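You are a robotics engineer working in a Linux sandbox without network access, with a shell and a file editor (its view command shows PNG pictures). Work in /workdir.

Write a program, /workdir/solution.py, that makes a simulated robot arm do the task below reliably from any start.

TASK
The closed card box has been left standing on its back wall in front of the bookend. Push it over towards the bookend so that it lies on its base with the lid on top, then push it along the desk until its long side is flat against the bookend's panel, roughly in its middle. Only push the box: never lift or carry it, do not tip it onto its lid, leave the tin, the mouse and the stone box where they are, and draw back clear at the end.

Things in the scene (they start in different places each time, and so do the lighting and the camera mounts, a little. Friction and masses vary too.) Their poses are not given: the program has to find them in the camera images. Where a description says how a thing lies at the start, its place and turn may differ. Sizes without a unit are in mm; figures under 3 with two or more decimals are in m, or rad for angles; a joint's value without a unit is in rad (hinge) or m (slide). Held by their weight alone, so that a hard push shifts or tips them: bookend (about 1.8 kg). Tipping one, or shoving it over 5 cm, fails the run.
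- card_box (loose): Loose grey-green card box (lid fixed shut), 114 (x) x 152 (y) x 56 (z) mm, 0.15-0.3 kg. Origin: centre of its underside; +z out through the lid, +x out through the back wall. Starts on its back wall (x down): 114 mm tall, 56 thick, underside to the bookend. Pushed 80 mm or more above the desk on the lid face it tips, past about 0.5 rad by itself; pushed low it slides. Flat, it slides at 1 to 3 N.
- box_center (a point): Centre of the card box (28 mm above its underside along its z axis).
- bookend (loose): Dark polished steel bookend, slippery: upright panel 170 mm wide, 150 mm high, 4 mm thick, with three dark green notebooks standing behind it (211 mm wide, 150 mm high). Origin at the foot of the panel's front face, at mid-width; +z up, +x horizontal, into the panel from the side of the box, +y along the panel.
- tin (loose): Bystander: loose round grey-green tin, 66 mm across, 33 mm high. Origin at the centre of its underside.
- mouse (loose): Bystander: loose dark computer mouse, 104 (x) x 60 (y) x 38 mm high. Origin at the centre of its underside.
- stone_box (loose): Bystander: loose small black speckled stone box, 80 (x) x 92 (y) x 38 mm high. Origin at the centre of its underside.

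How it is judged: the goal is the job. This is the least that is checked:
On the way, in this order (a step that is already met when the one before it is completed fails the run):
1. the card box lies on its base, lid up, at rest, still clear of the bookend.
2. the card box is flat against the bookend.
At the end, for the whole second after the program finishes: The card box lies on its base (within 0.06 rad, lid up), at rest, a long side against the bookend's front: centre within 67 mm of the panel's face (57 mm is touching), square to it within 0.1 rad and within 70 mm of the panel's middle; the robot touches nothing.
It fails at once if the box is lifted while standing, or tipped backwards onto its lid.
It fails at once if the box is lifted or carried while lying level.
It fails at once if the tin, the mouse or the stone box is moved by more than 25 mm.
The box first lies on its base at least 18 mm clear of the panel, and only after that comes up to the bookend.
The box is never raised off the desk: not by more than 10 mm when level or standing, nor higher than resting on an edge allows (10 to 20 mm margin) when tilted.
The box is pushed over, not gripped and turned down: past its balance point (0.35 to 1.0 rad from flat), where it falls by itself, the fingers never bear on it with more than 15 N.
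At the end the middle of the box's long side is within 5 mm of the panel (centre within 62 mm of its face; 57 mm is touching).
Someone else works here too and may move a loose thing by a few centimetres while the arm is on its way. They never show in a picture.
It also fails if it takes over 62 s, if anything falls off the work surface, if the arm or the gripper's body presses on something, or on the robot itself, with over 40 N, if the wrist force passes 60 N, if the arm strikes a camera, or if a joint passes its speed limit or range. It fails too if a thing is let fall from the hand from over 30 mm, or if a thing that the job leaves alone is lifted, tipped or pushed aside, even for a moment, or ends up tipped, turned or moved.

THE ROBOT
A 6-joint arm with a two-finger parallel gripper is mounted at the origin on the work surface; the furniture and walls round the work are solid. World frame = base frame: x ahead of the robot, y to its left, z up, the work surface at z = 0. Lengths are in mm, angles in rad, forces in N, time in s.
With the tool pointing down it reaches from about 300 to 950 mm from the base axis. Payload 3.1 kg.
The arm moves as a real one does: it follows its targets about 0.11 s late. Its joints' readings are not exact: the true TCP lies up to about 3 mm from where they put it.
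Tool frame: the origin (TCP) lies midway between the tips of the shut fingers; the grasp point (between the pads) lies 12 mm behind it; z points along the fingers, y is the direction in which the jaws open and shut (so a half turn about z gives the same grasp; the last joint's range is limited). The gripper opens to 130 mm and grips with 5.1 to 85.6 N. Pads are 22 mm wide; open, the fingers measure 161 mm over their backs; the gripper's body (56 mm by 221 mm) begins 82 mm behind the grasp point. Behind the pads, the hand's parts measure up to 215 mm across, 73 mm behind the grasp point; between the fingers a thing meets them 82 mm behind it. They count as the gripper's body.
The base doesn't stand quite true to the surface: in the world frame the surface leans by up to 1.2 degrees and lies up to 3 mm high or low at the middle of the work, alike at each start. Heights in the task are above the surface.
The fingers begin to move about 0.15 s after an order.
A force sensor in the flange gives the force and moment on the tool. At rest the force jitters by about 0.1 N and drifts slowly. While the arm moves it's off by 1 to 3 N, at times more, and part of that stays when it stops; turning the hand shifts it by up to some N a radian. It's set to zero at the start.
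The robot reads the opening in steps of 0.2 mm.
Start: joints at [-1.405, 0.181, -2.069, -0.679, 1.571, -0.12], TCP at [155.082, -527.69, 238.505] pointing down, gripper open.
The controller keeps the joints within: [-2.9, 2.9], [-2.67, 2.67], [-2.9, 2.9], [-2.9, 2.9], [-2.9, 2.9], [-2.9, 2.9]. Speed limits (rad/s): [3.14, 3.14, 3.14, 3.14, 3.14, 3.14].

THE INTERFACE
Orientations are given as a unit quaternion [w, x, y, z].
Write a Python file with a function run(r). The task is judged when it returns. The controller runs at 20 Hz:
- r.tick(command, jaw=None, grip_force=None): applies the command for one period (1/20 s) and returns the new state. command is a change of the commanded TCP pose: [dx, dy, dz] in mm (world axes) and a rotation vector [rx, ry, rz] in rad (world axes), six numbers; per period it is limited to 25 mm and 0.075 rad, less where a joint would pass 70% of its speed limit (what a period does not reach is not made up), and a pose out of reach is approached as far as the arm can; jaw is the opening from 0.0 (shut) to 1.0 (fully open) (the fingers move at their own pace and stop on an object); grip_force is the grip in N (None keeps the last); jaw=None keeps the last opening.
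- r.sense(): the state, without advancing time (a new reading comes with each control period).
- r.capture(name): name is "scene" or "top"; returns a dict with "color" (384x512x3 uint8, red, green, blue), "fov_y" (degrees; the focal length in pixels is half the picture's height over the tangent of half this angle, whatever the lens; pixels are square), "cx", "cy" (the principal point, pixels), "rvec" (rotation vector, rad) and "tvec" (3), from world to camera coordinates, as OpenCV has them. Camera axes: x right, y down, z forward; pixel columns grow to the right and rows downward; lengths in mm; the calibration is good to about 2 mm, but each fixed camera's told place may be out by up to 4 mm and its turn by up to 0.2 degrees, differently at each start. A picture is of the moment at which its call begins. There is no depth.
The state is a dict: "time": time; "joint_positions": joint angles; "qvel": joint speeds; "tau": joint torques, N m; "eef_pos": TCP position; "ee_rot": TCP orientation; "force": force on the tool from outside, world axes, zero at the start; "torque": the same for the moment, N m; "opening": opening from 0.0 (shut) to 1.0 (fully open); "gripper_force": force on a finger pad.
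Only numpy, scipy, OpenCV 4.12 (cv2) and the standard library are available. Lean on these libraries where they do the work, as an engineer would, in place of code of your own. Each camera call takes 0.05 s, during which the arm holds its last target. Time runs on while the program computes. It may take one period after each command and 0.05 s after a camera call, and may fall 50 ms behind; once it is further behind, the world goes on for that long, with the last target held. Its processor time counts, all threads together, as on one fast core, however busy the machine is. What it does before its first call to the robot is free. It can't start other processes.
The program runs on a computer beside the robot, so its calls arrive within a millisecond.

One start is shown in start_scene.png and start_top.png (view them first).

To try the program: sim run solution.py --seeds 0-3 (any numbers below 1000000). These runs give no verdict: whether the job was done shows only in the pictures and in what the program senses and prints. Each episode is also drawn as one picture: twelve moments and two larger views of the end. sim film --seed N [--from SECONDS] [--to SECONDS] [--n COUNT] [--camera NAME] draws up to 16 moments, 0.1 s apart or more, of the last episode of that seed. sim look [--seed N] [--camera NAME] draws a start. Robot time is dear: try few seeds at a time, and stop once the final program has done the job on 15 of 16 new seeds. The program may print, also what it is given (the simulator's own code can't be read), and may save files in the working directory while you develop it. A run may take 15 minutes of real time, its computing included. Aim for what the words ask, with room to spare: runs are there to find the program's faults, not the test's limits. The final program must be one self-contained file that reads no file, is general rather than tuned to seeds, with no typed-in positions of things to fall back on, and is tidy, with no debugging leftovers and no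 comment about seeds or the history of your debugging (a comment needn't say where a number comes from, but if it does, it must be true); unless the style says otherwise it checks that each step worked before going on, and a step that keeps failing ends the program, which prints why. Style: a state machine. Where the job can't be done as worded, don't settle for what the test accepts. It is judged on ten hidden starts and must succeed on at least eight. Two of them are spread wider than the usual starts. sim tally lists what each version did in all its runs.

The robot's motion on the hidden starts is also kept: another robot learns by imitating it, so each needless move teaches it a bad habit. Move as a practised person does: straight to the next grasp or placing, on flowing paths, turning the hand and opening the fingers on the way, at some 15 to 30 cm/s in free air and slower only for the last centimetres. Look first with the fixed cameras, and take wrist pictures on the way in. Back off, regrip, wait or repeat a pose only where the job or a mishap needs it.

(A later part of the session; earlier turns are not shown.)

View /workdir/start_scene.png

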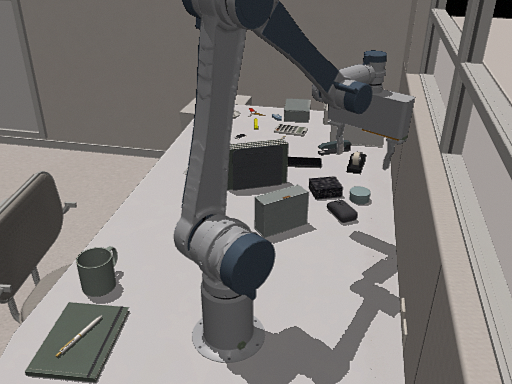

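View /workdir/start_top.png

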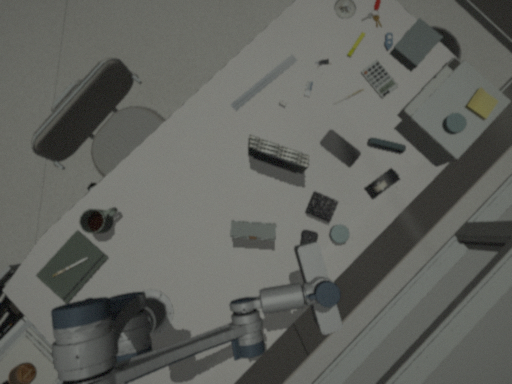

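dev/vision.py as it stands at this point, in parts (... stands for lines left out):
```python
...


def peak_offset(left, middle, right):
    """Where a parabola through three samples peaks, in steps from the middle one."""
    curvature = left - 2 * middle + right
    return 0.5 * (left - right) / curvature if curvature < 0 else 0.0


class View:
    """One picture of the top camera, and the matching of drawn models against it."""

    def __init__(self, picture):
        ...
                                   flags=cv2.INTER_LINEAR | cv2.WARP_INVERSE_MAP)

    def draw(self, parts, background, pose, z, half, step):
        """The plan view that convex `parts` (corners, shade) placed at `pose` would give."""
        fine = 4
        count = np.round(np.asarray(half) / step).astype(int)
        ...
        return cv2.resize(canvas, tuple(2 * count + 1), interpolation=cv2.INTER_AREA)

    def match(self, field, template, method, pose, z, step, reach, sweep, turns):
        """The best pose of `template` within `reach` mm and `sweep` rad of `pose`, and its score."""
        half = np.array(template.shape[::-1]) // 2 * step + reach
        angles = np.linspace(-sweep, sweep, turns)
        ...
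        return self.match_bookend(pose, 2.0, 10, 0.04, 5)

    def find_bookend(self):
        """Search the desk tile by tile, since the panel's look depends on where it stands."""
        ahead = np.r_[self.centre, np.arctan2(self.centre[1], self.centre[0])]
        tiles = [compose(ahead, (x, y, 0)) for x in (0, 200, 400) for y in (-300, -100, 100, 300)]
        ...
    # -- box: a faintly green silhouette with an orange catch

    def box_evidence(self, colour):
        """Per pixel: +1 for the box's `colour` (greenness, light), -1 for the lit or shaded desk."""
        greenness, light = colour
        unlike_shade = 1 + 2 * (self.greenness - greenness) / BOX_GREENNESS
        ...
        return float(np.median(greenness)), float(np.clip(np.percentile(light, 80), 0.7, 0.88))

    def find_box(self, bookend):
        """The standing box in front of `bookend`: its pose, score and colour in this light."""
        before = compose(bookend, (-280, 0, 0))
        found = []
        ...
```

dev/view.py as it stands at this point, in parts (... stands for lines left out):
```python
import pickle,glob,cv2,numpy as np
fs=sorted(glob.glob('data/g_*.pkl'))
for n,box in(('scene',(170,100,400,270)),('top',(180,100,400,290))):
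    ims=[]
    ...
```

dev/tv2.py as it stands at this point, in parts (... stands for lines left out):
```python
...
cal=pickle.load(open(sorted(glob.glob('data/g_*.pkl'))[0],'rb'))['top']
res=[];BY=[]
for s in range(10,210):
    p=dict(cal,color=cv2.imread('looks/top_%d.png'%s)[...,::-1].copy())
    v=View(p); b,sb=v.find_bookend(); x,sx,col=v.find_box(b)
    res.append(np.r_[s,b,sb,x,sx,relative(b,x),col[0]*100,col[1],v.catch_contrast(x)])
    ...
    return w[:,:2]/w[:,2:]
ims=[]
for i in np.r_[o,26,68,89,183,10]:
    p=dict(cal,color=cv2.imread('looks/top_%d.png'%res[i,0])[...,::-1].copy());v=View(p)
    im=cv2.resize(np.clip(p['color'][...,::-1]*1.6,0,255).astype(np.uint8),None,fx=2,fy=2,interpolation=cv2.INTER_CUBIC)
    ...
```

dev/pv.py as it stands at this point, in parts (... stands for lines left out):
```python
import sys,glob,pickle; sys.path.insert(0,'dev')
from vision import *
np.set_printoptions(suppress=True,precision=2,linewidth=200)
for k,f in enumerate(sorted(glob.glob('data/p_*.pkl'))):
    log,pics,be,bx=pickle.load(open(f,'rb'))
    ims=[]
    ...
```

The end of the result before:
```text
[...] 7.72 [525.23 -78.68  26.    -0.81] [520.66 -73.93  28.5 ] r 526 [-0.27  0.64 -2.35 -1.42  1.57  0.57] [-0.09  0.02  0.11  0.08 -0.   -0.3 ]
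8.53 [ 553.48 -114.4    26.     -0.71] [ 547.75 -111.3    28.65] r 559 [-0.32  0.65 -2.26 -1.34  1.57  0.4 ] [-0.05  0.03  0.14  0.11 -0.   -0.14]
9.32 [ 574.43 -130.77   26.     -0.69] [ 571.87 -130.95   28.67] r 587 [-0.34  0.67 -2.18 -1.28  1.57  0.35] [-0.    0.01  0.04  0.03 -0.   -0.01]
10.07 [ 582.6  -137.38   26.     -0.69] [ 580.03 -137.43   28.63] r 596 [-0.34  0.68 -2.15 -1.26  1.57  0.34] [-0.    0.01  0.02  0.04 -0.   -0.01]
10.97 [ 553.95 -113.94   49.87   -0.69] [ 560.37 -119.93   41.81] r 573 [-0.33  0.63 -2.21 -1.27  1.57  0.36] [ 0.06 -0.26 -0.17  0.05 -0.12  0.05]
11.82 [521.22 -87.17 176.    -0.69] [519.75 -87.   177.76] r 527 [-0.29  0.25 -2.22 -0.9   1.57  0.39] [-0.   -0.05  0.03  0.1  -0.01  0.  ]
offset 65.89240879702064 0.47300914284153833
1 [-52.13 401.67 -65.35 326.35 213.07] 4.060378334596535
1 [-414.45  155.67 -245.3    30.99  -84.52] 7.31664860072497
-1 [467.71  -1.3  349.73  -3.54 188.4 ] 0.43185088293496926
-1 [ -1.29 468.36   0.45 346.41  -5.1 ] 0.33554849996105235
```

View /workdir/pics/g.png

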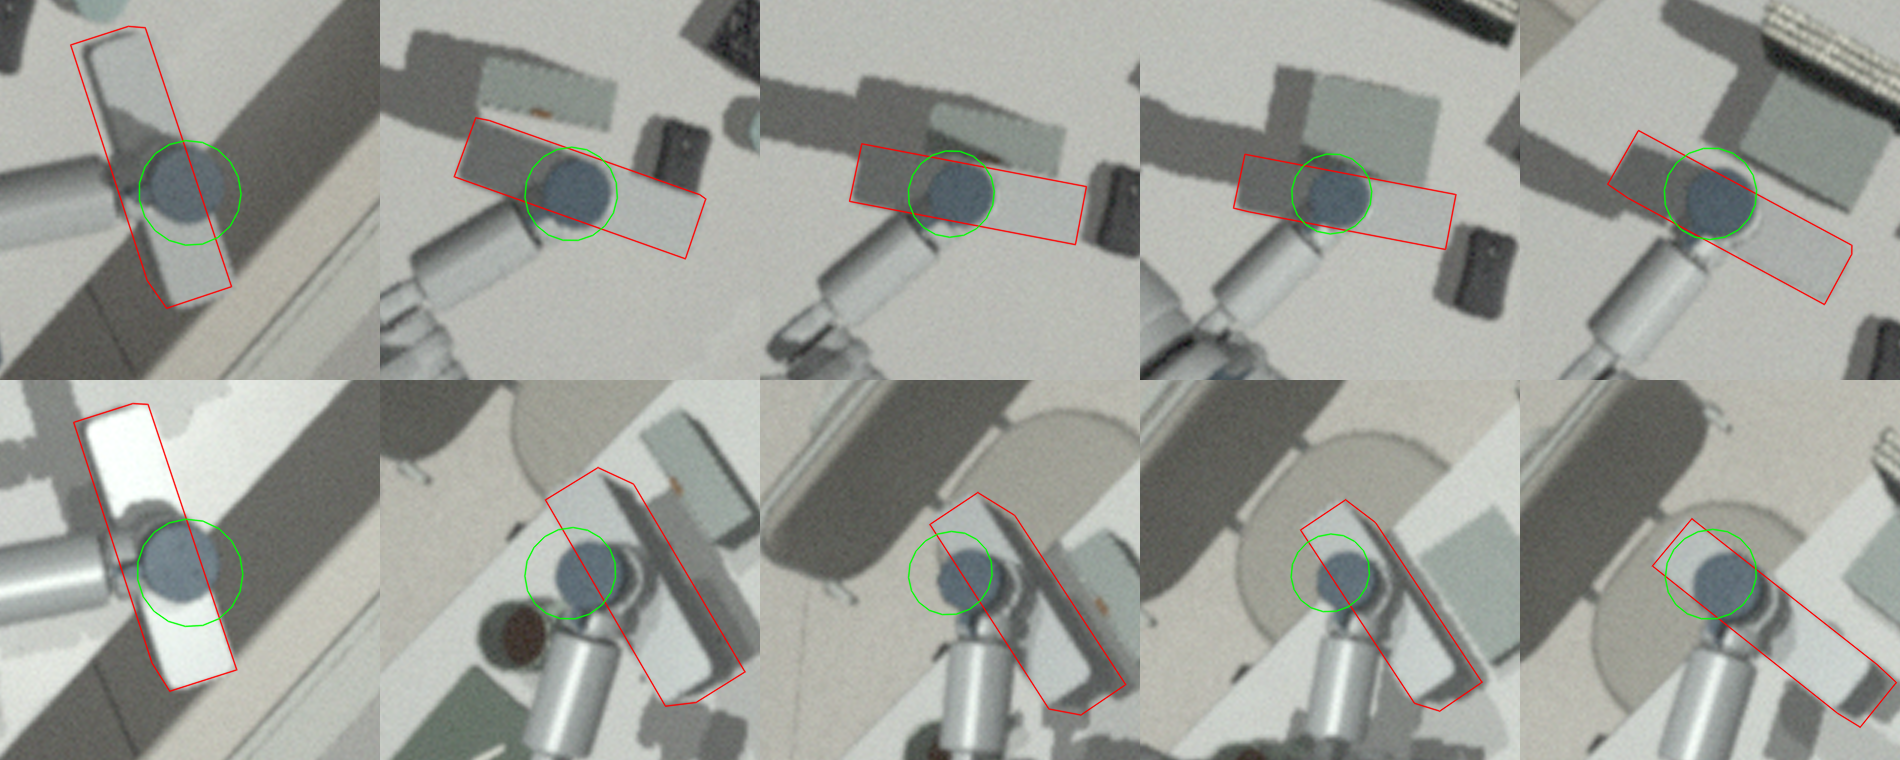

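```bash
cd /workdir; cat > solution.py <<'E'
"""Push the standing card box over, then slide it flat against the bookend.

The hand points down and pushes with both fingers held apart, so that the box
follows the hand's heading. Everything is located in the top camera's pictures,
and located again on the way. `Job` is the state machine:

    look -> approach -> tip -> lower -> push -> withdraw -> check
              ^   |
              aim <   (only if the box would fall on a bystander or too far aside)

A step that goes wrong leads to withdraw and check, which picks the job up again.

Lengths are in mm, angles in rad. A pose on the desk is (x, y, heading), where the
heading is the direction of pushing. A pose of the hand is (x, y, heading, z).
"""
from collections import Counter, deque

import cv2
import numpy as np
from scipy.interpolate import BPoly
from scipy.optimize import lsq_linear
from scipy.spatial.transform import Rotation

cv2.setNumThreads(1)

# Things. Sizes are (along the heading, across it, up).
STANDING = (56.0, 152.0, 114.0)
LYING = (114.0, 152.0, 56.0)
PANEL_WIDTH, PANEL_THICKNESS, BOOKEND_HEIGHT = 170.0, 4.0, 150.0
BOOK_WIDTH, BOOK_THICKNESS, BOOK_STAGGER = 211.0, 14.0, 4.0
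BYSTANDERS = {"stone box": (80.0, 92.0, 38.0), "mouse": (104.0, 60.0, 38.0), "tin": (66.0, 66.0, 33.0)}
BOX_GREENNESS = 0.04     # by how much the box is greener than a grey thing
SEEN = 0.45              # least matching score at which a thing counts as found

# Hand.
PERIOD = 0.05
JAW = 105.0 / 130.0      # both fingers bear well inside the box's width
FINGER = 11.0            # from the TCP to the fingers' pushing edge
STANDOFF = 16.0          # gap between fingers and box where a push begins
TIP_HEIGHT, AIM_HEIGHT, SLIDE_HEIGHT, CLEAR_HEIGHT = 92.0, 42.0, 25.0, 140.0
TIP_ANGLE = 0.68         # the box balances at 0.46
AIM_RADIUS = 100.0       # tightest curve on which the standing box follows both fingers

# Speeds in mm/s, acceleration in mm/s^2, forces in N.
FREE_SPEED, NEAR_SPEED, PUSH_SPEED, ENTRY_SPEED, TOUCH_SPEED = 260.0, 170.0, 90.0, 70.0, 12.0
ACCELERATION = 700.0
TOUCH_FORCE, KNOCK_FORCE, WEDGE_FORCE = 3.5, 14.0, 2.0

MAX_VISITS = 5
TIME_LIMIT = 52.0


class Mishap(Exception):
    """A step went wrong; the job is taken up again from a fresh look."""


class Failure(Exception):
    """The job cannot be finished."""


# ---------------------------------------------------------------- geometry

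def wrap(angle):
    return (angle + np.pi) % (2 * np.pi) - np.pi


def turn(angle):
    c, s = np.cos(angle), np.sin(angle)
    return np.array([[c, -s], [s, c]])


def compose(frame, local):
    """World poses of poses given in `frame`; a height is passed through."""
    poses = np.array(local, float)
    poses[..., :2] = frame[:2] + poses[..., :2] @ turn(frame[2]).T
    poses[..., 2] += frame[2]
    return poses


def relative(frame, pose):
    """A world pose as seen from `frame`; a height is passed through."""
    return np.r_[turn(-frame[2]) @ (pose[:2] - frame[:2]), wrap(pose[2] - frame[2]), pose[3:]]


def shift_between(a, b):
    """Roughly how far the corners of a box move between two poses."""
    x, y, heading = relative(a, b)[:3]
    return np.hypot(x, y) + 80 * abs(heading)


def cuboid(xs, ys, zs):
    return np.array([(x, y, z) for x in xs for y in ys for z in zs], float)


def cylinder(radius, zs):
    angles = np.linspace(0, 2 * np.pi, 16, endpoint=False)
    return np.array([(radius * np.cos(a), radius * np.sin(a), z) for a in angles for z in zs])


def solid(size):
    """Corners of an upright thing with its origin under its middle; round if its sides are equal."""
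    x, y, z = size
    return cylinder(x / 2, (0, z)) if x == y else cuboid((-x / 2, x / 2), (-y / 2, y / 2), (0, z))


def placed(pose, corners):
    return np.c_[pose[:2] + corners[:, :2] @ turn(pose[2]).T, corners[:, 2]]


def separation(pose_a, size_a, pose_b, size_b):
    """Widest gap between two footprints along their sides' normals; negative if they overlap."""
    axes = np.c_[turn(pose_a[2]), turn(pose_b[2])]
    a = placed(pose_a, solid(size_a))[:, :2] @ axes
    b = placed(pose_b, solid(size_b))[:, :2] @ axes
    return max((a.min(0) - b.max(0)).max(), (b.min(0) - a.max(0)).max())


# ---------------------------------------------------------------- vision

def fill_hull(image, points, value):
    cv2.fillConvexPoly(image, cv2.convexHull(np.round(points * 16).astype(np.int32)), value, shift=4)


def band_pass(image, mm_per_pixel):
    return image - cv2.GaussianBlur(image, (0, 0), 9.0 / mm_per_pixel)


def peak_offset(left, middle, right):
    """Where a parabola through three samples peaks, in steps from the middle one."""
    curvature = left - 2 * middle + right
    return 0.5 * (left - right) / curvature if curvature < 0 else 0.0


def peak(scores):
    """Place (from the middle, between pixels) and value of the highest score."""
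    _, score, _, (col, row) = cv2.minMaxLoc(scores)
    place = np.array([col, row], float) - np.array(scores.shape[::-1]) // 2
    for axis, (line, i) in enumerate(((scores[row], col), (scores[:, col], row))):
        if 0 < i < len(line) - 1:
            offset = peak_offset(*line[i - 1:i + 2])
            place[axis] += offset
            score += offset * (line[i + 1] - line[i - 1]) / 4
    return place, float(score)


def best(matches):
    return max(matches, key=lambda match: match[1])


class View:
    """One picture of the top camera, and the matching of drawn models against it."""

    def __init__(self, picture, state):
        self.state = state
        colour = picture["color"].astype(np.float32)
        rows, cols = colour.shape[:2]
        self.focal = rows / 2 / np.tan(np.radians(picture["fov_y"]) / 2)
        lens = np.array([[self.focal, 0, picture["cx"]], [0, self.focal, picture["cy"]], [0, 0, 1]])
        rotation = cv2.Rodrigues(np.asarray(picture["rvec"], float))[0]
        self.projection = lens @ np.c_[rotation, picture["tvec"]]
        self.eye = -rotation.T @ picture["tvec"]
        self.centre = (self.eye - rotation[2] * self.eye[2] / rotation[2, 2])[:2]

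        # The bare desk fills most of the middle of the picture and serves as white.
        middle = colour[rows // 4:3 * rows // 4:3, cols // 3:2 * cols // 3:3].reshape(-1, 3)
        level = middle.sum(1)
        low, high = np.percentile(level, [45, 85])
        white = middle[(level >= low) & (level <= high)].mean(0)
        red, green, blue = (c / w for c, w in zip(cv2.split(cv2.GaussianBlur(colour, (0, 0), 0.6)), white))
        self.light = (red + green + blue) / 3
        # Greenness hardly changes in shadow, or between warm and cool light.
        self.greenness = (green - 0.7 * red - 0.3 * blue) / np.maximum(self.light, 0.1)
        self.redness = (red - blue) / np.maximum(self.light, 0.3)

        # What the gripper's body and the wrist hide is no evidence either way.
        self.visible = np.ones_like(self.light)
        tool = Rotation.from_quat(state["ee_rot"], scalar_first=True)
        for part in (cuboid((-33, 33), (-115, 115), (-88, -190)), cylinder(40, (-190, -310))):
            self.paint(self.visible, tool.apply(part) + state["eef_pos"], 0)

    def paint(self, image, points, value):
        seen = np.c_[points, np.ones(len(points))] @ self.projection.T
        fill_hull(image, seen[:, :2] / seen[:, 2:], value)

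    def plan_view(self, field, pose, z, half, step):
        """`field` resampled on the plane at height z, in the axes of `pose`, `step` mm to a pixel."""
        count = np.round(np.asarray(half) / step).astype(int)
        to_world = np.zeros((4, 3))
        to_world[:2, :2] = turn(pose[2]) * step
        to_world[:, 2] = np.r_[pose[:2] - to_world[:2, :2] @ count, z, 1]
        return cv2.warpPerspective(field, self.projection @ to_world, tuple(2 * count + 1),
                                   flags=cv2.INTER_LINEAR | cv2.WARP_INVERSE_MAP)

    def draw(self, parts, background, pose, z, half, step):
        """The plan view that convex `parts` (corners, shade) placed at `pose` would give."""
        fine = 4
        count = np.round(np.asarray(half) / step).astype(int)
        canvas = np.full(fine * (2 * count[::-1] + 1), background, np.float32)
        eye = relative(pose, self.eye)[:2]
        for corners, shade in parts:
            seen = eye + (corners[:, :2] - eye) * (self.eye[2] - z) / (self.eye[2] - corners[:, 2:])
            fill_hull(canvas, (seen / step + count + 0.5) * fine - 0.5, shade)
        return cv2.resize(canvas, tuple(2 * count + 1), interpolation=cv2.INTER_AREA)

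    def match(self, field, template, method, pose, z, step, reach, sweep, turns):
        """The best pose of `template` within `reach` mm and `sweep` rad of `pose`, and its score."""
        half = np.array(template.shape[::-1]) // 2 * step + reach
        angles = np.linspace(-sweep, sweep, turns)
        views = (self.plan_view(field, pose + (0, 0, angle), z, half, step) for angle in angles)
        places, scores = zip(*(peak(cv2.matchTemplate(view, template, method)) for view in views))
        i = int(np.argmax(scores))
        between = peak_offset(*scores[i - 1:i + 2]) * (angles[1] - angles[0]) if 0 < i < turns - 1 else 0.0
        return compose(pose + (0, 0, angles[i]), np.r_[places[i] * step, between]), scores[i]

    def match_solid(self, evidence, size, pose, step, reach, sweep, turns):
        """Match a silhouette: `evidence` should be +1 inside it and -1 on a rim round it."""
        half = np.array(size[:2]) / 2 + 36
        inside = self.draw([(solid(size), 1.0)], 0.0, pose, size[2], half, step)
        covered = cv2.dilate(inside, np.ones((2 * int(10 / step) + 1,) * 2, np.uint8))
        template = (2 * inside - covered) / covered.sum()
        pose, score = self.match(evidence, template, cv2.TM_CCORR, pose, size[2], step, reach, sweep, turns)
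        in_sight = (self.plan_view(self.visible, pose, size[2], half, step) * covered).sum() / covered.sum()
        return pose, score / max(in_sight, 0.6)

    # The bookend: three pale stripes of page edges beside the dark panel.

    def match_bookend(self, stripes, pose, step, reach, sweep, turns):
        dark, pale, top = 0.2, 1.0, BOOKEND_HEIGHT
        parts = [(cuboid((0, PANEL_THICKNESS), (-PANEL_WIDTH / 2, PANEL_WIDTH / 2), (0, top)), dark)]
        pages = []
        for i in range(3):
            xs = PANEL_THICKNESS + BOOK_THICKNESS * np.array([i, i + 1])
            ys = BOOK_STAGGER * i + BOOK_WIDTH * np.array([-0.5, 0.5])
            parts.append((cuboid(xs, ys, (0, top)), dark))
            pages.append((cuboid(xs + (1.8, -1.8), ys + (1.8, -1.8), (top,)), pale))
        image = cv2.GaussianBlur(self.draw(parts + pages, 1.0, pose, top, (62, 135), step), (0, 0), 3.5 / step)
        return self.match(stripes, band_pass(image, step), cv2.TM_CCOEFF_NORMED, pose, top, step, reach, sweep, turns)

    def stripes(self):
        return band_pass(self.light, (self.eye[2] - BOOKEND_HEIGHT) / self.focal)

    def track_bookend(self, pose):
        stripes = self.stripes()
        pose, _ = self.match_bookend(stripes, pose, 3.0, 66, 0.3, 11)
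        return self.match_bookend(stripes, pose, 2.0, 10, 0.04, 5)

    def find_bookend(self):
        """Search the desk tile by tile, since the panel's look depends on where it stands."""
        stripes = self.stripes()
        ahead = np.r_[self.centre, np.arctan2(self.centre[1], self.centre[0])]
        tiles = compose(ahead, [(x, y, 0) for x in (0, 200, 400) for y in (-300, -100, 100, 300)])
        guesses = sorted((self.match_bookend(stripes, tile, 4.0, 112, 1.0, 26) for tile in tiles), key=lambda g: -g[1])
        return best(self.track_bookend(pose) for pose, _ in guesses[:5])

    # The box: a faintly green silhouette with an orange catch.

    def box_evidence(self, colour):
        """Per pixel: +1 for the box's `colour` (greenness, light), -1 for the lit or shaded desk."""
        greenness, light = colour
        unlike_shade = 1 + 2 * (self.greenness - greenness) / BOX_GREENNESS
        green, dim = greenness / 0.01 ** 2, (1 - light) / 0.06 ** 2     # each cue weighted by its noise
        unlike_desk = ((green * (2 * self.greenness - greenness) + dim * (1 + light - 2 * self.light))
                       / (green * greenness + dim * (1 - light)))
        unlike_tin = 5 - 2 * unlike_shade
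        evidence = np.clip(np.minimum(np.minimum(unlike_shade, unlike_desk), unlike_tin), -1, 1)
        return evidence * np.clip(self.light / 0.35, 0, 1) ** 2 * self.visible

    def track_box(self, size, pose, colour):
        evidence = self.box_evidence(colour)
        pose, _ = self.match_solid(evidence, size, pose, 4.0, 68, 0.4, 11)
        return self.match_solid(evidence, size, pose, 2.0, 10, 0.08, 7)

    def catch_contrast(self, pose):
        """How much redder than the rest the standing box is at the middle of its lid's edge."""
        face = self.plan_view(self.redness, pose, STANDING[2], (28, 60), 4.0)
        return float(cv2.blur(face, (2, 4))[12:19, :4].max() - np.median(face))

    def box_colour(self, pose):
        greenness, light = (self.plan_view(f, pose, STANDING[2], (18, 64), 3.0) for f in (self.greenness, self.light))
        return float(np.median(greenness)), float(np.clip(np.percentile(light, 80), 0.7, 0.88))

    def find_box(self, bookend):
        """The standing box in front of `bookend`: its pose, score and colour in this light."""
        before = compose(bookend, (-280, 0, 0))
        found = []
        for greenness in (0.045, 0.025, 0.005):
            pose, _ = self.match_solid(self.box_evidence((greenness, 0.78)), STANDING, before, 4.0, 180, 0.8, 17)
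            colour = self.box_colour(pose)
            found.append(self.track_box(STANDING, pose, colour) + (colour,))
        return max(found, key=lambda f: f[1] + min(self.catch_contrast(f[0]), 0.3))

    # The bystanders: dark and speckled, dark and smooth, and greener than the box.

    def find_bystanders(self, bookend, box, colour):
        """Poses of those bystanders that can be seen near the way from `box` to `bookend`."""
        free = self.visible.copy()
        books = cuboid((-6, 54), (-120, 120), (0, BOOKEND_HEIGHT))
        for pose, corners in ((box, solid(STANDING)), (bookend, books)):
            self.paint(free, placed(pose, corners), 0)
        dark = np.clip((0.6 - self.light) / 0.25, -1, 1)
        rough = cv2.blur(np.abs(self.light - cv2.medianBlur(self.light, 5)), (3, 3))
        speckled = np.minimum(dark, np.clip(rough / 0.008 - 1, -1, 1))
        green = np.clip((self.greenness - colour[0]) / 0.02 - 1, -1, 1) * np.clip(self.light / 0.4, 0, 1) ** 2
        around = np.r_[0.7 * box[:2] + 0.3 * bookend[:2], bookend[2]]
        found = {}
        for name, coarse, fine, turns in (("stone box", speckled, dark, 11), ("mouse", dark, dark, 11),
                                          ("tin", green, green, 1)):
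            size = BYSTANDERS[name]
            pose, _ = self.match_solid(coarse * free, size, around, 6.0, 240, 1.43, turns)
            pose, score = self.match_solid(fine * free, size, pose, 3.0, 12, 0.2, 5)
            if score >= SEEN:
                found[name] = pose
                self.paint(free, placed(pose, solid(size)), 0)
        return found


# ---------------------------------------------------------------- planning

def steering(start):
    """Poses, in the bookend's frame, that take the lying box from `start` squarely onto the panel.

    The box stays put on the fingers while it moves within their friction cone (`slip`)
    and the line of force passes between them (`lever`). Within those limits it is
    brought as near to the panel's middle as it can be.
    """
    count, half = 10, LYING[0] / 2
    max_slip, max_lever, gyration = 0.6, 48.0, 72.0
    step = max(-half - 8 - start[0], 1.0) / count
    running = np.tril(np.ones((count, count))) * step
    # Headings and side offsets are linear in the unknowns (slips, levers).
    headings = -np.c_[half * running, running] / gyration ** 2
    mid_headings = headings - np.diff(headings, axis=0, prepend=0) / 2
    offsets = running @ mid_headings + np.c_[running, 0 * running]
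    drift = start[1] + start[2] * running.sum(1)
    effort = np.diag([3.0] * count + [3.0 / half] * count)
    jerk = 4 * np.delete(np.diff(effort, axis=0), count - 1, axis=0)
    rows = np.vstack([offsets[-1], 1000 * headings[-1], effort, jerk])
    wanted = np.r_[-drift[-1], -1000 * start[2], np.zeros(len(rows) - 2)]
    limit = np.repeat([max_slip, max_lever], count)
    controls = lsq_linear(rows, wanted, (-limit, limit), method="bvls").x
    poses = np.c_[start[0] + running.sum(1), drift + offsets @ controls, start[2] + headings @ controls]
    return np.vstack([start, poses, (max(-half, poses[-1, 0]) + 12, poses[-1, 1], 0)])


def hand_behind(poses, reach, height, aside=0.0):
    """Poses of the hand that pushes a box, whose middle is at (reach, aside) from it, through `poses`."""
    return np.array([compose(pose, (-reach, -aside, 0, height)) for pose in poses])


def fallen(standing):
    return compose(standing, ((STANDING[0] + LYING[0]) / 2, 0, 0))


def aiming_arc(standing, angle):
    """Poses of the standing box as it is pushed along a curve that turns it by `angle`."""
    turned = np.linspace(0, angle, 8)
    return compose(standing, np.c_[AIM_RADIUS * np.abs(np.sin(turned)),
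                                   AIM_RADIUS * np.sign(angle) * (1 - np.cos(turned)), turned])


def curve(points):
    """A Bezier curve through the first and last of `points`, sampled evenly in its parameter."""
    return BPoly(np.asarray(points, float)[:, None, :], [0, 1])(np.linspace(0, 1, 60))


def way_behind(start, box, size, height):
    """From `start`, stay high until behind the box, then swoop down and in towards its face."""
    local = relative(box, start)
    goal = np.array([-size[0] / 2 - FINGER - STANDOFF, 0, 0, height])
    behind = goal - (np.clip(0.3 * np.linalg.norm(local - goal), 0, 38), 0, 0, 0)
    above = np.r_[behind[:3], local[3]]
    return compose(box, curve([local, 0.3 * local + 0.7 * above, 0.7 * above + 0.3 * behind, behind, goal]))


# ---------------------------------------------------------------- motion

def hand_pose(state):
    forward = Rotation.from_quat(state["ee_rot"], scalar_first=True).apply((1, 0, 0))
    x, y, z = state["eef_pos"]
    return np.array([x, y, np.arctan2(forward[1], forward[0]), z])


def lean(pose):
    """Forward lean of the wrist that keeps the elbow off its limit when the hand is low and near the base."""
    side_offset, wrist_length, folded = 66.0, 188.0, 185.0
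    radius = np.sqrt(max(pose[0] ** 2 + pose[1] ** 2 - side_offset ** 2, 0))
    shoulder_to_wrist = np.hypot(radius - wrist_length, pose[3] + 5)
    return np.clip((folded - shoulder_to_wrist) / 220, 0, 0.3)


def orientation(pose):
    return Rotation.from_euler("ZYX", (pose[2], lean(pose), np.pi))


class Arm:
    """Follows paths of hand poses at a smoothly changing speed, taking pictures on the way."""

    def __init__(self, robot):
        self.robot = robot
        self.state = robot.sense()
        self.target = hand_pose(self.state)
        self.speed = 0.0
        self.owed = 0.0     # path time still to be made up for a picture
        self.forces = deque([self.state["force"]], maxlen=9)

    def send(self, target):
        x, y, _, z = target - self.target
        spin = (orientation(target) * orientation(self.target).inv()).as_rotvec()
        self.state = self.robot.tick([x, y, z, *spin], jaw=JAW)
        self.target = np.array(target)
        self.forces.append(self.state["force"])

    def rest(self, seconds):
        self.speed = 0.0
        for _ in range(round(seconds / PERIOD)):
            self.send(self.target)

    def look(self):
        state = self.robot.sense()
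        return View(self.robot.capture("top"), state)

    def jolt(self):
        """The force that has come on lately, which is free of the sensor's slow errors."""
        return self.forces[-1] - np.median(self.forces, axis=0)

    def follow(self, path, speed, arrive=0.0, looks=(), guarded=True):
        """Move along `path()` at up to `speed()`, and at `arrive` at its end; both may change on the way.

        Yields after each period: a View once the way left falls below one of `looks`, else None.
        """
        looks, place = sorted(looks), 0.0
        while True:
            poses = path()
            poses[:, 2] -= 2 * np.pi * np.round((poses[0, 2] - self.target[2]) / (2 * np.pi))
            index = np.arange(len(poses))
            steps = np.diff(poses, axis=0) * (1, 1, 100, 1)
            lengths = np.maximum(np.linalg.norm(steps, axis=1), 1e-6)
            along = np.r_[0, np.cumsum(lengths)]
            done = np.interp(place, index, along)

            # Brake in time for the bends ahead and for the end.
            bends = np.linalg.norm(np.diff(steps / lengths[:, None], axis=0), axis=1) + 1e-9
            limits = np.r_[np.maximum(ACCELERATION * (lengths[1:] + lengths[:-1]) / 2 / bends, 40.0 ** 2), arrive ** 2]
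            ahead = along[1:] - done
            braking = np.sqrt((limits + 1.4 * ACCELERATION * ahead)[ahead >= 0].min())
            wanted = max(min(speed(), braking), TOUCH_SPEED)
            self.speed = min(wanted, self.speed + ACCELERATION * PERIOD)

            # A picture holds the arm for a period, which the steps before and after it make up.
            due = [mark for mark in looks if mark >= along[-1] - done - self.speed * PERIOD]
            looks = looks[:len(looks) - len(due)]
            extra = PERIOD / 2 if due else 0.0
            done += self.speed * (PERIOD + max(self.owed, extra))
            self.owed = extra
            place = np.interp(done, along, index)
            self.send(np.array([np.interp(place, index, column) for column in poses.T]))
            if guarded and np.linalg.norm(self.jolt()) > KNOCK_FORCE:
                raise Mishap("the hand met something that does not give way")
            yield self.look() if due else None
            if done >= along[-1]:
                return

    def run_along(self, poses, speed, guarded=True):
        poses = np.vstack([self.target, poses])
        for _ in self.follow(lambda: poses, lambda: speed, guarded=guarded):
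            pass
        self.speed = 0.0


# ---------------------------------------------------------------- the job

class Job:
    """Each state is a method that returns the next state, or None when the job is done."""

    def __init__(self, robot):
        self.arm = Arm(robot)
        self.bookend = self.box = self.colour = None
        self.size = STANDING
        self.bystanders = {}
        self.aim_angle = 0.0

    def run(self):
        state, visits, trouble = self.look, Counter(), "it did not have the effect it should"
        while state:
            visits[state] += 1
            if visits[state] > MAX_VISITS:
                raise Failure(f"the step '{state.__name__}' keeps failing: {trouble}")
            if self.arm.state["time"] > TIME_LIMIT:
                raise Failure(f"out of time at the step '{state.__name__}'")
            try:
                state = state()
            except Mishap as mishap:
                trouble = str(mishap)
                print(f"{state.__name__}: {trouble}")
                state = state if state in (self.look, self.check) else self.withdraw

    # What is known of the scene.

    def observe(self, view):
        """Update the poses of bookend and box from `view`; True if the box is seen in its expected stance."""
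        bookend, score = view.track_bookend(self.bookend)
        if score >= SEEN:
            self.bookend = bookend
        box, score = view.track_box(self.size, self.box, self.colour)
        if score >= SEEN:
            self.box = box
        return score >= SEEN

    def outlook(self, standing):
        """If the box is tipped from `standing`: its gap to the panel, least gap to a bystander, and final offset."""
        lying = relative(self.bookend, fallen(standing))
        poses = steering(lying)
        panel_gap = -placed(lying, solid(LYING))[:, 0].max()
        room = min((separation(pose, LYING, other, BYSTANDERS[name])
                    for pose in compose(self.bookend, poses[:-1:2]) for name, other in self.bystanders.items()),
                   default=np.inf)
        return panel_gap, room, abs(poses[-1, 1])

    def choose_aim(self):
        """The angle by which to turn the standing box before tipping it; nearly always zero."""
        def cost(angle):
            panel_gap, room, offset = self.outlook(aiming_arc(self.box, angle)[-1])
            return max(offset - 15, 0) + 4 * max(10 - room, 0) + 4 * max(32 - panel_gap, 0) + 15 * abs(angle)

        leeway = 18.0
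        upright_hand = lean(hand_behind([self.box], STANDING[0] / 2 + FINGER, AIM_HEIGHT)[0]) < 0.05
        as_it_stands = cost(0.0)
        if as_it_stands < leeway or not upright_hand:
            return 0.0
        inwards = -np.sign(relative(self.bookend, fallen(self.box))[1])
        least, angle = min((cost(angle), angle) for angle in inwards * np.arange(0.15, 0.6, 0.1))
        return angle if least < as_it_stands - leeway / 2 else 0.0

    def get_behind(self, height, speed, looks):
        """Bring the fingers up to the box's near face, following the box if it has been moved.

        Yields each View with whether it shows the box.
        """
        start, goal = self.arm.target, self.box.copy()

        def path():
            change = self.box - goal
            goal[:] += change * min(0.3, 6 / max(shift_between(goal, self.box), 1e-6))
            return way_behind(start, goal, self.size, height)

        def pace():
            return speed if shift_between(goal, self.box) < 10 else min(speed, max(self.arm.speed - 40, ENTRY_SPEED))

        for view in self.arm.follow(path, pace, ENTRY_SPEED, looks):
            if view:
                yield view, self.observe(view)

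    def is_behind(self, height):
        """Whether the fingers are lined up behind the box, both as commanded and as measured."""
        wanted = (-self.size[0] / 2 - FINGER - STANDOFF, 0, 0, height)
        commanded, measured = (np.abs(relative(self.box, pose) - wanted)
                               for pose in (self.arm.target, hand_pose(self.arm.state)))
        if np.any(commanded > (12, 8, 0.1, 5)):
            self.arm.rest(0.1)
            return False
        if np.any(measured > (30, 20, 0.2, 20)):
            raise Mishap("the arm does not reach the place behind the box")
        return True

    # The states.

    def look(self):
        view = self.arm.look()
        self.bookend, score = view.find_bookend()
        if score < SEEN:
            raise Mishap("the bookend is not in sight")
        self.box, score, self.colour = view.find_box(self.bookend)
        if score < SEEN:
            raise Mishap("no box is seen standing in front of the bookend")
        self.size = STANDING
        self.bystanders = view.find_bystanders(self.bookend, self.box, self.colour)
        self.aim_angle = self.choose_aim()
        return self.approach

    def approach(self):
        height = AIM_HEIGHT if self.aim_angle else TIP_HEIGHT
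        view, seen = list(self.get_behind(height, FREE_SPEED, (260, 130, 55, 12)))[-1]
        if not seen:
            raise Mishap("the standing box is no longer in sight")
        self.bystanders.update(view.find_bystanders(self.bookend, self.box, self.colour))
        self.aim_angle = self.choose_aim()
        if not self.is_behind(AIM_HEIGHT if self.aim_angle else TIP_HEIGHT):
            return self.approach
        return self.aim if self.aim_angle else self.tip

    def aim(self):
        """Pushed low, the standing box slides, and turns with the hand."""
        poses = aiming_arc(self.box, self.aim_angle)
        self.arm.run_along(hand_behind(poses, STANDING[0] / 2 + FINGER, AIM_HEIGHT), ENTRY_SPEED)
        self.box, self.aim_angle = poses[-1], 0.0
        return self.approach

    def tip(self):
        """Follow the arc of the point pushed on, as the box turns over its far bottom edge."""
        panel_gap, room, _ = self.outlook(self.box)
        if panel_gap < 18:
            raise Failure("there is no room for the box to fall clear of the bookend")
        if room < -10:
            raise Failure("a bystander is in the box's way")
        thickness = STANDING[0]
        angles = np.linspace(0, TIP_ANGLE, 12)
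        x = thickness / 2 - FINGER - thickness * np.cos(angles) + TIP_HEIGHT * np.sin(angles)
        z = thickness * np.sin(angles) + TIP_HEIGHT * np.cos(angles)
        self.arm.run_along(compose(self.box, np.c_[x, 0 * x, 0 * x, z]), PUSH_SPEED)
        self.box, self.size = fallen(self.box), LYING
        return self.lower

    def lower(self):
        """Go down behind the lying box, making sure on the way that it has fallen."""
        for _, seen in self.get_behind(SLIDE_HEIGHT, NEAR_SPEED, (60, 14)):
            if not seen:
                self.arm.rest(0.3)
                if not self.observe(self.arm.look()):
                    raise Mishap("the box is not seen lying flat")
        return self.push if self.is_behind(SLIDE_HEIGHT) else self.lower

    def push(self):
        """Steer the box to the panel, and stop on feeling it there."""
        arm = self.arm
        held = np.array([LYING[0] / 2 + FINGER, 0.0, 0.0])     # the box as seen from the hand
        start, rise = self.box, 0.0

        def gap():
            return -LYING[0] / 2 - relative(self.bookend, compose(hand_pose(arm.state), held))[0]

        def pace():
            return np.clip(3.0 * (gap() - 3), TOUCH_SPEED, PUSH_SPEED)

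        for looks in ([35.0], []):
            poses = compose(self.bookend, steering(relative(self.bookend, start)))
            path = np.vstack([arm.target - (0, 0, 0, rise), hand_behind(poses, held[0], SLIDE_HEIGHT, held[1])])
            path = path if looks else np.delete(path, 1, axis=0)
            length = np.linalg.norm(np.diff(path[1:, :2], axis=0), axis=1).sum()
            marks = [length - mark for mark in looks if length - mark > 30]
            for view in arm.follow(lambda: path + (0, 0, 0, rise), pace, TOUCH_SPEED, marks):
                if gap() < 10 and -arm.jolt()[:2] @ turn(self.bookend[2])[:, 0] > TOUCH_FORCE:
                    self.box = compose(hand_pose(arm.state)[:3], held)
                    return self.withdraw
                if arm.state["gripper_force"] > WEDGE_FORCE:
                    rise = min(rise + 0.3, 3.0)     # the fingers' friction is pinning the box to the desk
                self.box = compose(hand_pose(arm.state)[:3], held)
                if view and self.observe(view):
                    seen = relative(hand_pose(view.state), self.box)
                    if np.any(np.abs(seen - held) > (15, 20, 0.2)):
                        raise Mishap("the box has slipped off the fingers")
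                    held[:2] = seen[:2]
                    start = compose(arm.target[:3], held)
                    break
            else:
                break
        return self.withdraw

    def withdraw(self):
        """Draw straight back off the box, then up and clear."""
        self.arm.speed = 0.0
        low, high = self.arm.target[3], max(self.arm.target[3], CLEAR_HEIGHT)
        way = curve([(0, 0, 0, low), (-35, 0, 0, low), (-55, 0, 0, high)])
        self.arm.run_along(compose(self.arm.target, way[1:]), NEAR_SPEED, guarded=False)
        self.arm.rest(0.15)
        return self.check

    def check(self):
        """See how the box is now: finished, to be pushed further, or still standing."""
        self.arm.target = hand_pose(self.arm.state)
        view = self.arm.look()
        if self.size == STANDING:
            self.box, self.size = fallen(self.box), LYING
        if not self.observe(view):
            return self.look
        x, y, heading = relative(self.bookend, self.box)
        gap = -LYING[0] / 2 - x
        if gap > 4.5 or abs(heading) > 0.07:
            print(f"check: the box is {gap:.0f} mm from the panel, {heading:.2f} rad askew")
            return self.lower
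        if abs(y) > 50:
            raise Failure(f"the box is against the panel, but {abs(y):.0f} mm from its middle")
        print(f"Done: gap {gap:.1f} mm, {y:.0f} mm from the middle, {heading:.3f} rad askew.")
        return None


def run(r):
    try:
        Job(r).run()
    except Failure as failure:
        print(f"Stopped: {failure}.")
E
cat > dev/off.py <<'E'
import sys,glob,pickle,time; sys.path.insert(0,'.')
from solution import *
np.set_printoptions(suppress=True,precision=2,linewidth=200)
g=pickle.load(open(sorted(glob.glob('data/g_*.pkl'))[0],'rb'));cal=g['top']
rows=[];BY={k:[] for k in BYSTANDERS}
for s in range(10,210):
    v=View(dict(cal,color=cv2.imread('looks/top_%d.png'%s)[...,::-1].copy()),g['s'])
    j=Job.__new__(Job); j.bookend,sb=v.find_bookend(); j.box,sx,col=v.find_box(j.bookend)
    t=time.process_time(); j.bystanders=v.find_bystanders(j.bookend,j.box,col); t1=time.process_time(); a=j.choose_aim(); t2=time.process_time()
    for k,p in j.bystanders.items(): BY[k].append(np.r_[s,relative(j.bookend,p)])
    rows.append(np.r_[s,sb,sx,relative(j.bookend,j.box),np.hypot(*j.box[:2]),j.outlook(j.box),a,(t1-t)*1e3,(t2-t1)*1e3,j.box])
rows=np.array(rows);np.save('data/rows.npy',rows)
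print('seed sb sx rel(3) r gap room off aim t t');print(np.percentile(rows,[0,5,50,95,100],axis=0))
for c,sg in((6,1),(8,1),(9,-1),(7,1)): print(rows[np.argsort(sg*rows[:,c])[:6]])
for k,b in BY.items():
    b=np.array(b);m=np.median(b,0);print(k,len(b),m);print(b[np.hypot(*(b-m)[:,1:3].T)>35])
print('logged frames')
for f in sorted(glob.glob('data/p_*.pkl')):
    log,pics,be,bx=pickle.load(open(f,'rb')); col=View(pics[0][2],pics[0][1]).find_box(be)[2]
    for tag,st,p,_ in pics:
        t=time.process_time();v=View(p,st); h=hand_pose(st)
        b,sb=v.track_bookend(be); a,sa=v.track_box(STANDING,bx,col);t=time.process_time()-t
        l,sl=v.track_box(LYING,fallen(bx) if tag not in('push','!touch','out','!end') else compose(be,(-90,0,0)),col)
        print('%6s'%tag,relative(be,b),'%.2f'%sb,'S',relative(bx,a),'%.2f'%sa,'L',relative(be,l),relative(h,l),'%.2f'%sl,'%.0fms'%(t*1e3), {k[0]:relative(be,q).round(0) for k,q in v.find_bystanders(be,bx,col).items()} if tag in('app','!pre') else '')
E
python3 dev/off.py
```

```text
seed sb sx rel(3) r gap room off aim t t
[[  10.      0.62    0.53 -259.85  -40.54   -0.3   394.64   67.99   21.33    0.      0.     10.95    0.59  245.2  -395.42   -1.14]
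 [  19.95    0.7     0.59 -257.26  -30.6    -0.27  404.32   75.28   40.3     0.04    0.     11.18    0.86  295.82 -365.57   -0.98]
 [ 109.5     0.83    0.65 -241.96   -0.6     0.    447.68   91.51   74.91    0.37    0.     11.68    1.09  390.09 -206.99   -0.55]
 [ 199.05    0.9     0.69 -230.24   29.62    0.28  509.02  106.12   92.04    1.19    0.     12.38    1.62  467.78  -56.99   -0.14]
 [ 209.      0.93    0.71 -225.12   40.19    0.31  561.53  116.32     nan    9.39    0.     12.88    2.56  512.47   -8.67    0.06]]
[[ 209.      0.74    0.64 -257.97    8.16    0.11  394.64  108.28   98.49    0.37    0.     11.74    1.14  384.62  -88.37   -0.75]
 [  41.      0.76    0.66 -232.25  -11.13    0.07  397.1    85.05   66.77    0.04    0.     11.46    1.07  368.7  -147.46   -0.28]
 [  98.      0.87    0.53 -254.24   -6.34   -0.28  399.23   96.91   40.31    0.74    0.     11.26    1.04  398.54  -23.36   -0.94]
 [ 200.      0.87    0.59 -243.99    2.92   -0.06  399.44   97.79   83.31    0.13    0.     11.39    1.09  392.46  -74.36   -0.85]
 [ 184.      0.77    0.66 -236.86  -13.96   -0.06  400.01   90.62   60.71    0.51    0.     11.69    1.08  245.2  -316.05   -0.46]
 [  42.      0.77    0.63 -254.77   25.3     0.17  401.    101.87   91.31    0.76    0.     11.89    1.09  328.56 -229.9    -0.28]]
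[[ 189.      0.82    0.64 -252.39  -23.13   -0.27  449.25   95.17   21.33    1.33    0.     11.11    1.19  295.31 -338.54   -0.59]
 [  58.      0.81    0.65 -231.8   -18.42   -0.21  454.82   77.22   27.45    1.27    0.     12.3     1.38  406.17 -204.66   -0.95]
 [  73.      0.74    0.66 -250.06  -21.52   -0.19  488.66   96.15   30.24    0.83    0.     12.5     1.15  340.53 -350.46   -0.43]
 [  12.      0.8     0.61 -244.87  -15.49   -0.22  439.81   89.71   30.29    0.9     0.     11.67    1.09  410.69 -157.38   -1.02]
 [ 139.      0.83    0.62 -230.94  -22.17   -0.16  417.86   78.65   32.54    1.17    0.     12.      1.24  394.41 -138.02   -1.01]
 [  16.      0.76    0.63 -235.88  -40.54    0.23  438.39   80.28   35.45    0.01    0.     11.66    1.64  395.69 -188.72   -0.42]]
[[ 119.      0.88    0.61 -235.29  -23.36   -0.28  402.53   77.66   38.58    9.39    0.     12.03    1.45  388.28 -106.15   -1.04]
 [ 158.      0.68    0.66 -233.12   14.92    0.31  455.38   74.75   85.2     6.52    0.     11.59    1.08  434.52 -136.25   -0.21]
 [  22.      0.84    0.65 -240.73   29.6     0.21  422.58   86.19   81.97    1.82    0.     12.16    1.32  374.   -196.73   -0.25]
 [  61.      0.82    0.62 -245.97   21.81    0.27  424.34   88.71   78.13    1.81    0.     11.79    1.33  413.45  -95.49   -0.12]
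 [ 208.      0.78    0.56 -228.25   10.02    0.28  497.54   70.95   90.79    1.75    0.     12.06    1.24  480.59 -128.77   -0.26]
 [  91.      0.9     0.63 -238.42   21.4     0.24  441.28   82.46   95.99    1.59    0.     11.26    1.2   441.09  -12.97   -0.46]]
[[ 100.      0.66    0.67 -225.64  -10.04    0.29  494.56   67.99   91.44    0.98    0.     12.59    1.15  459.61 -182.62   -0.59]
 [ 159.      0.77    0.66 -225.12  -14.51    0.24  461.65   68.95   71.85    0.71    0.     11.74    1.08  373.83 -270.87   -0.42]
 [  75.      0.62    0.67 -226.55    7.      0.28  461.04   69.24   72.47    1.52    0.     11.65    1.26  319.52 -332.36   -0.16]
 [ 208.      0.78    0.56 -228.25   10.02    0.28  497.54   70.95   90.79    1.75    0.     12.06    1.24  480.59 -128.77   -0.26]
 [ 165.      0.9     0.64 -228.88  -26.92    0.29  516.39   71.2    79.21    0.51    0.     11.89    1.68  337.15 -391.14    0.02]
 [ 206.      0.73    0.63 -228.44  -30.82    0.22  461.97   73.22   65.74    0.17    0.     11.84    1.59  367.76 -279.6    -0.43]]
stone box 197 [ 110.    -77.99 -208.52   -0.  ]
[]
mouse 187 [ 109.   -241.85 -199.18   -0.02]
[[  11.   -526.06   55.26   -0.89]
 [  14.    112.83 -195.78   -1.63]
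 [  15.   -489.34   -0.73   -0.92]
 [  25.    130.48 -152.82   -1.34]
 [  38.     90.79 -207.65   -1.63]
 [  44.     68.89 -203.97   -1.63]
 [  46.     47.89 -278.65    1.34]
 [  60.     27.82 -255.25    1.23]
 [  61.   -443.65  227.48   -1.38]
 [  73.     21.19 -281.22    1.23]
 [  75.    119.38 -183.7    -1.63]
 [  81.    111.34 -194.73   -1.63]
 [  83.    128.54 -117.41   -1.31]
 [  91.   -473.78  130.85   -1.08]
 [  97.     83.05 -189.37   -1.63]
 [  98.   -469.44   72.49   -1.06]
 [ 103.     54.58 -227.94    1.23]
 [ 120.    105.25 -148.82   -1.63]
 [ 125.   -500.26  108.42   -1.04]
 [ 127.     38.89 -279.06    1.23]
 [ 148.   -453.27  226.1    -1.41]
 [ 149.    112.25 -214.9    -1.63]
 [ 152.    157.91 -115.76   -1.35]
 [ 163.     37.78 -258.43    1.23]
 [ 165.     80.68 -221.56   -1.63]
 [ 172.   -495.56  119.96   -1.23]
 [ 194.   -480.54  151.9    -1.21]
 [ 195.    143.34 -123.23   -1.31]
 [ 196.     36.55 -293.52    1.23]
 [ 199.   -495.93  130.02   -0.93]
 [ 200.   -499.99  128.78   -1.06]]
tin 13 [ 107.   -164.54 -275.73   -1.23]
[]
logged frames
!start [-0.02 -0.19  0.  ] 0.81 S [-0.11 -0.21 -0.  ] 0.55 L [-247.06  -30.44    0.7 ] [-194.98  264.94    1.47] 0.10 28ms 
   app [ 0.02 -0.17  0.  ] 0.81 S [-0.43  0.57 -0.01] 0.56 L [-242.8   -26.13    0.52] [-166.12  276.61    1.21] 0.11 26ms {'s': array([ -75., -218.,   -0.]), 'm': array([-250., -205.,    0.])}
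   app [-0.04 -0.2   0.  ] 0.81 S [-0.37  0.19 -0.03] 0.60 L [-244.46  -28.51    0.61] [-63.02 255.34   1.02] 0.14 25ms {'s': array([ -75., -218.,   -0.]), 'm': array([-253., -188.,    0.])}
   app [-0.02 -0.24  0.  ] 0.81 S [ 0.4   1.37 -0.  ] 0.63 L [-247.35  -33.47   -0.14] [ 34.69 175.    -0.06] 0.21 26ms {'s': array([ -75., -218.,   -0.]), 'm': array([-251., -206.,    0.])}
   app [ 0.01 -0.16  0.  ] 0.81 S [ 0.28  0.22 -0.04] 0.63 L [-251.37  -31.29    0.69] [73.75 84.35  0.54] 0.21 27ms {'s': array([ -75., -218.,   -0.]), 'm': array([-251., -206.,    0.])}
   app [-0.  -0.2  0. ] 0.82 S [ 0.42  0.56 -0.02] 0.63 L [-251.74  -30.82    0.74] [74.34 25.57  0.46] 0.25 26ms {'s': array([ -75., -218.,   -0.]), 'm': array([-250., -206.,    0.])}
   app [-0.01 -0.28  0.  ] 0.81 S [ 0.95  1.12 -0.02] 0.62 L [-252.08  -30.58    0.63] [64.22  8.61  0.32] 0.32 26ms {'s': array([ -75., -218.,   -0.]), 'm': array([-250., -206.,    0.])}
  !pre [ 0.01 -0.16 -0.  ] 0.81 S [ 1.35  1.51 -0.03] 0.63 L [-252.64  -30.08    0.63] [60.84  7.84  0.32] 0.32 25ms {'s': array([ -75., -218.,   -0.]), 'm': array([-250., -205.,    0.])}
  fall [-0.05 -0.11  0.  ] 0.81 S [ 15.31 -45.24   0.11] 0.27 L [-204.83  -24.84    0.21] [15.96 -2.07 -0.1 ] 0.24 25ms 
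  fall [-0.   -0.24 -0.  ] 0.82 S [83.6  -4.45  0.32] 0.22 L [-187.74  -14.31    0.3 ] [31.76  3.07 -0.01] 0.27 25ms 
  fall [-0.   -0.28  0.  ] 0.81 S [87.78 -6.9   0.48] 0.30 L [-165.99   -7.21    0.29] [54.44  3.41 -0.02] 0.41 25ms 
  fall [-0.04 -0.25  0.  ] 0.81 S [87.82 -7.01  0.48] 0.28 L [-167.87   -9.5     0.28] [52.01  1.97 -0.02] 0.38 27ms 
  down [-0.04 -0.19  0.  ] 0.81 S [87.97 -7.15  0.48] 0.33 L [-168.22   -8.89    0.29] [57.33  2.55 -0.01] 0.43 26ms 
  down [-0.02 -0.16  0.  ] 0.81 S [84.69  0.45 -0.32] 0.50 L [-168.14   -9.07    0.29] [78.62  3.03 -0.02] 0.67 27ms 
  down [-0.01 -0.24  0.  ] 0.81 S [78.8  -1.47 -0.18] 0.46 L [-168.71   -8.79    0.29] [91.25  3.83 -0.02] 0.65 27ms 
  down [ 0.01 -0.18  0.  ] 0.81 S [79.12 -0.93 -0.26] 0.46 L [-168.47   -9.17    0.3 ] [90.67  3.85 -0.01] 0.64 28ms 
 !flat [-0.   -0.17 -0.  ] 0.82 S [78.33 -1.4  -0.16] 0.45 L [-168.15   -9.04    0.3 ] [90.13  3.5  -0.01] 0.67 26ms 
  push [-0.   -0.26  0.  ] 0.82 S [ 92.12 -15.61   0.48] 0.35 L [-146.35   -2.15    0.21] [66.61  2.21  0.02] 0.62 28ms 
  push [-0.  -0.2  0. ] 0.81 S [ 61.56 -27.48  -0.22] 0.22 L [-115.15    3.31    0.07] [66.47  2.51 -0.  ] 0.59 26ms 
  push [-0.01 -0.15 -0.  ] 0.81 S [ 89.91 -39.48   0.17] 0.08 L [-84.59   3.72   0.01] [66.93  3.08 -0.  ] 0.54 27ms 
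!touch [ 0.95 -0.2   0.  ] 0.74 S [-98.22  50.16   0.27] 0.25 L [-30.32   1.71  -0.02] [93.61  3.1  -0.02] 0.45 26ms 
   out [ 0.92 -0.1   0.  ] 0.76 S [-101.75   42.5     0.32] 0.12 L [-32.16   1.54  -0.  ] [106.93   1.29  -0.  ] 0.50 27ms 
   out [ 0.89 -0.17  0.  ] 0.76 S [ 67.6  -22.88  -0.3 ] 0.21 L [-55.22   1.86   0.02] [121.71   3.02   0.02] 0.61 26ms 
   out [ 0.9 -0.1  0. ] 0.76 S [ 43.8  -10.85  -0.29] 0.23 L [-56.     1.18  -0.  ] [144.94   1.9   -0.  ] 0.60 27ms 
  !end [ 0.89 -0.15  0.  ] 0.76 S [ 41.59 -11.26  -0.29] 0.24 L [-55.72   1.28  -0.02] [147.     2.4   -0.02] 0.60 26ms 
!start [ 0.04  0.38 -0.  ] 0.91 S [ 0.46 -1.27  0.  ] 0.64 L [-250.38   47.81   -0.36] [-384.68  487.11    0.24] 0.22 26ms 
   app [ 0.05  0.31 -0.  ] 0.92 S [ 0.69 -2.35 -0.  ] 0.64 L [-249.68   49.91   -0.21] [-338.    484.37    0.37] 0.23 26ms {'s': array([ -81., -218.,   -0.])}
   app [ 0.07  0.35 -0.  ] 0.92 S [ 0.3  -2.48  0.01] 0.64 L [-249.61   49.91   -0.37] [-175.55  428.      0.13] 0.23 25ms {'s': array([ -81., -218.,   -0.])}
   app [ 0.06  0.43 -0.  ] 0.92 S [ 1.33 -1.47  0.01] 0.65 L [-249.23   50.93   -0.38] [-16.73 296.49   0.04] 0.25 25ms {'s': array([ -81., -218.,   -0.])}
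   app [ 0.06  0.42 -0.  ] 0.92 S [ 1.13 -2.17  0.  ] 0.62 L [-258.21   40.48   -0.72] [ 62.05 134.84  -0.37] 0.25 26ms {'s': array([ -81., -218.,   -0.])}
   app [0.07 0.34 0.  ] 0.92 S [ 1.54 -1.86 -0.  ] 0.62 L [-257.71   41.04   -0.72] [77.56 37.81 -0.41] 0.24 26ms {'s': array([ -81., -218.,   -0.])}
   app [0.05 0.34 0.  ] 0.92 S [ 0.73 -1.77  0.01] 0.61 L [-261.2    47.99    0.07] [62.75 12.79  0.38] 0.32 26ms {'s': array([ -81., -218.,   -0.])}
  !pre [ 0.05  0.34 -0.  ] 0.92 S [ 0.8  -2.77  0.01] 0.61 L [-261.42   49.65    0.06] [57.81 12.45  0.37] 0.36 26ms {'s': array([ -81., -218.,   -0.])}
  fall [ 0.06  0.35 -0.  ] 0.92 S [73.92 -1.19 -0.01] 0.57 L [-213.6    31.87   -0.26] [17.56  9.64  0.04] 0.51 25ms 
  fall [ 0.07  0.41 -0.  ] 0.92 S [ 83.12 -11.12   0.27] 0.49 L [-187.02   21.76   -0.25] [39.73 10.21  0.06] 0.66 25ms 
  fall [ 0.07  0.41 -0.  ] 0.92 S [ 90.83 -14.53   0.39] 0.48 L [-175.73   12.85   -0.3 ] [54.43  3.68  0.01] 0.75 27ms 
  fall [ 0.07  0.34 -0.  ] 0.92 S [ 91.12 -15.4    0.36] 0.51 L [-179.29   12.82   -0.31] [51.94  1.7  -0.01] 0.76 27ms 
  down [ 0.09  0.39 -0.  ] 0.92 S [ 90.34 -13.37   0.4 ] 0.50 L [-179.67   12.52   -0.3 ] [55.36  2.68  0.01] 0.77 25ms 
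  down [ 0.04  0.34 -0.  ] 0.92 S [ 86.06 -11.68   0.44] 0.48 L [-180.38   12.33   -0.3 ] [78.89 -0.62  0.  ] 0.77 25ms 
  down [ 0.06  0.33 -0.  ] 0.92 S [ 87.33 -11.88   0.43] 0.49 L [-180.12   13.22   -0.3 ] [91.97  0.26  0.  ] 0.74 25ms 
  down [ 0.06  0.44 -0.  ] 0.92 S [ 65.39 -17.21   0.01] 0.51 L [-179.52   12.68   -0.3 ] [92.15 -0.11  0.  ] 0.74 25ms 
 !flat [ 0.08  0.45 -0.  ] 0.92 S [ 83.52 -13.42   0.48] 0.50 L [-179.38   12.96   -0.3 ] [90.53  0.93  0.  ] 0.74 26ms 
  push [ 0.05  0.39 -0.  ] 0.92 S [ 93.28 -20.86   0.39] 0.47 L [-156.68    4.32   -0.2 ] [67.22  2.11  0.  ] 0.77 26ms 
  push [ 0.05  0.39 -0.  ] 0.91 S [ 95.76 -25.79   0.48] 0.12 L [-125.79   -0.95   -0.1 ] [67.84  2.05 -0.01] 0.78 25ms 
  push [ 0.05  0.35 -0.  ] 0.90 S [66.72 73.04  0.12] 0.10 L [-96.2   -0.77  -0.04] [67.47  3.33 -0.02] 0.75 26ms 
!touch [0.45 0.51 0.  ] 0.79 S [ 26.54 -96.27  -0.36] 0.09 L [-53.28   3.44  -0.04] [71.87  5.35 -0.04] 0.69 25ms 
   out [0.42 0.47 0.  ] 0.80 S [-26.44 -95.83   0.37] 0.10 L [-52.08   0.97  -0.02] [86.62  6.4  -0.01] 0.70 25ms 
   out [0.45 0.49 0.  ] 0.80 S [ 83.7  -17.24   0.32] 0.12 L [-57.12   0.66  -0.02] [121.48   0.99  -0.02] 0.71 26ms 
   out [0.46 0.49 0.  ] 0.80 S [ 75.95 -12.07   0.3 ] 0.17 L [-56.89   0.29  -0.02] [145.68   1.09  -0.02] 0.71 26ms 
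  !end [0.43 0.43 0.  ] 0.80 S [ 74.77 -11.51   0.28] 0.18 L [-57.51   1.25  -0.01] [146.54   2.68  -0.01] 0.72 26ms 
numpy/lib/_function_base_impl.py:4671: RuntimeWarning: invalid value encountered in subtract
  diff_b_a = subtract(b, a)
```

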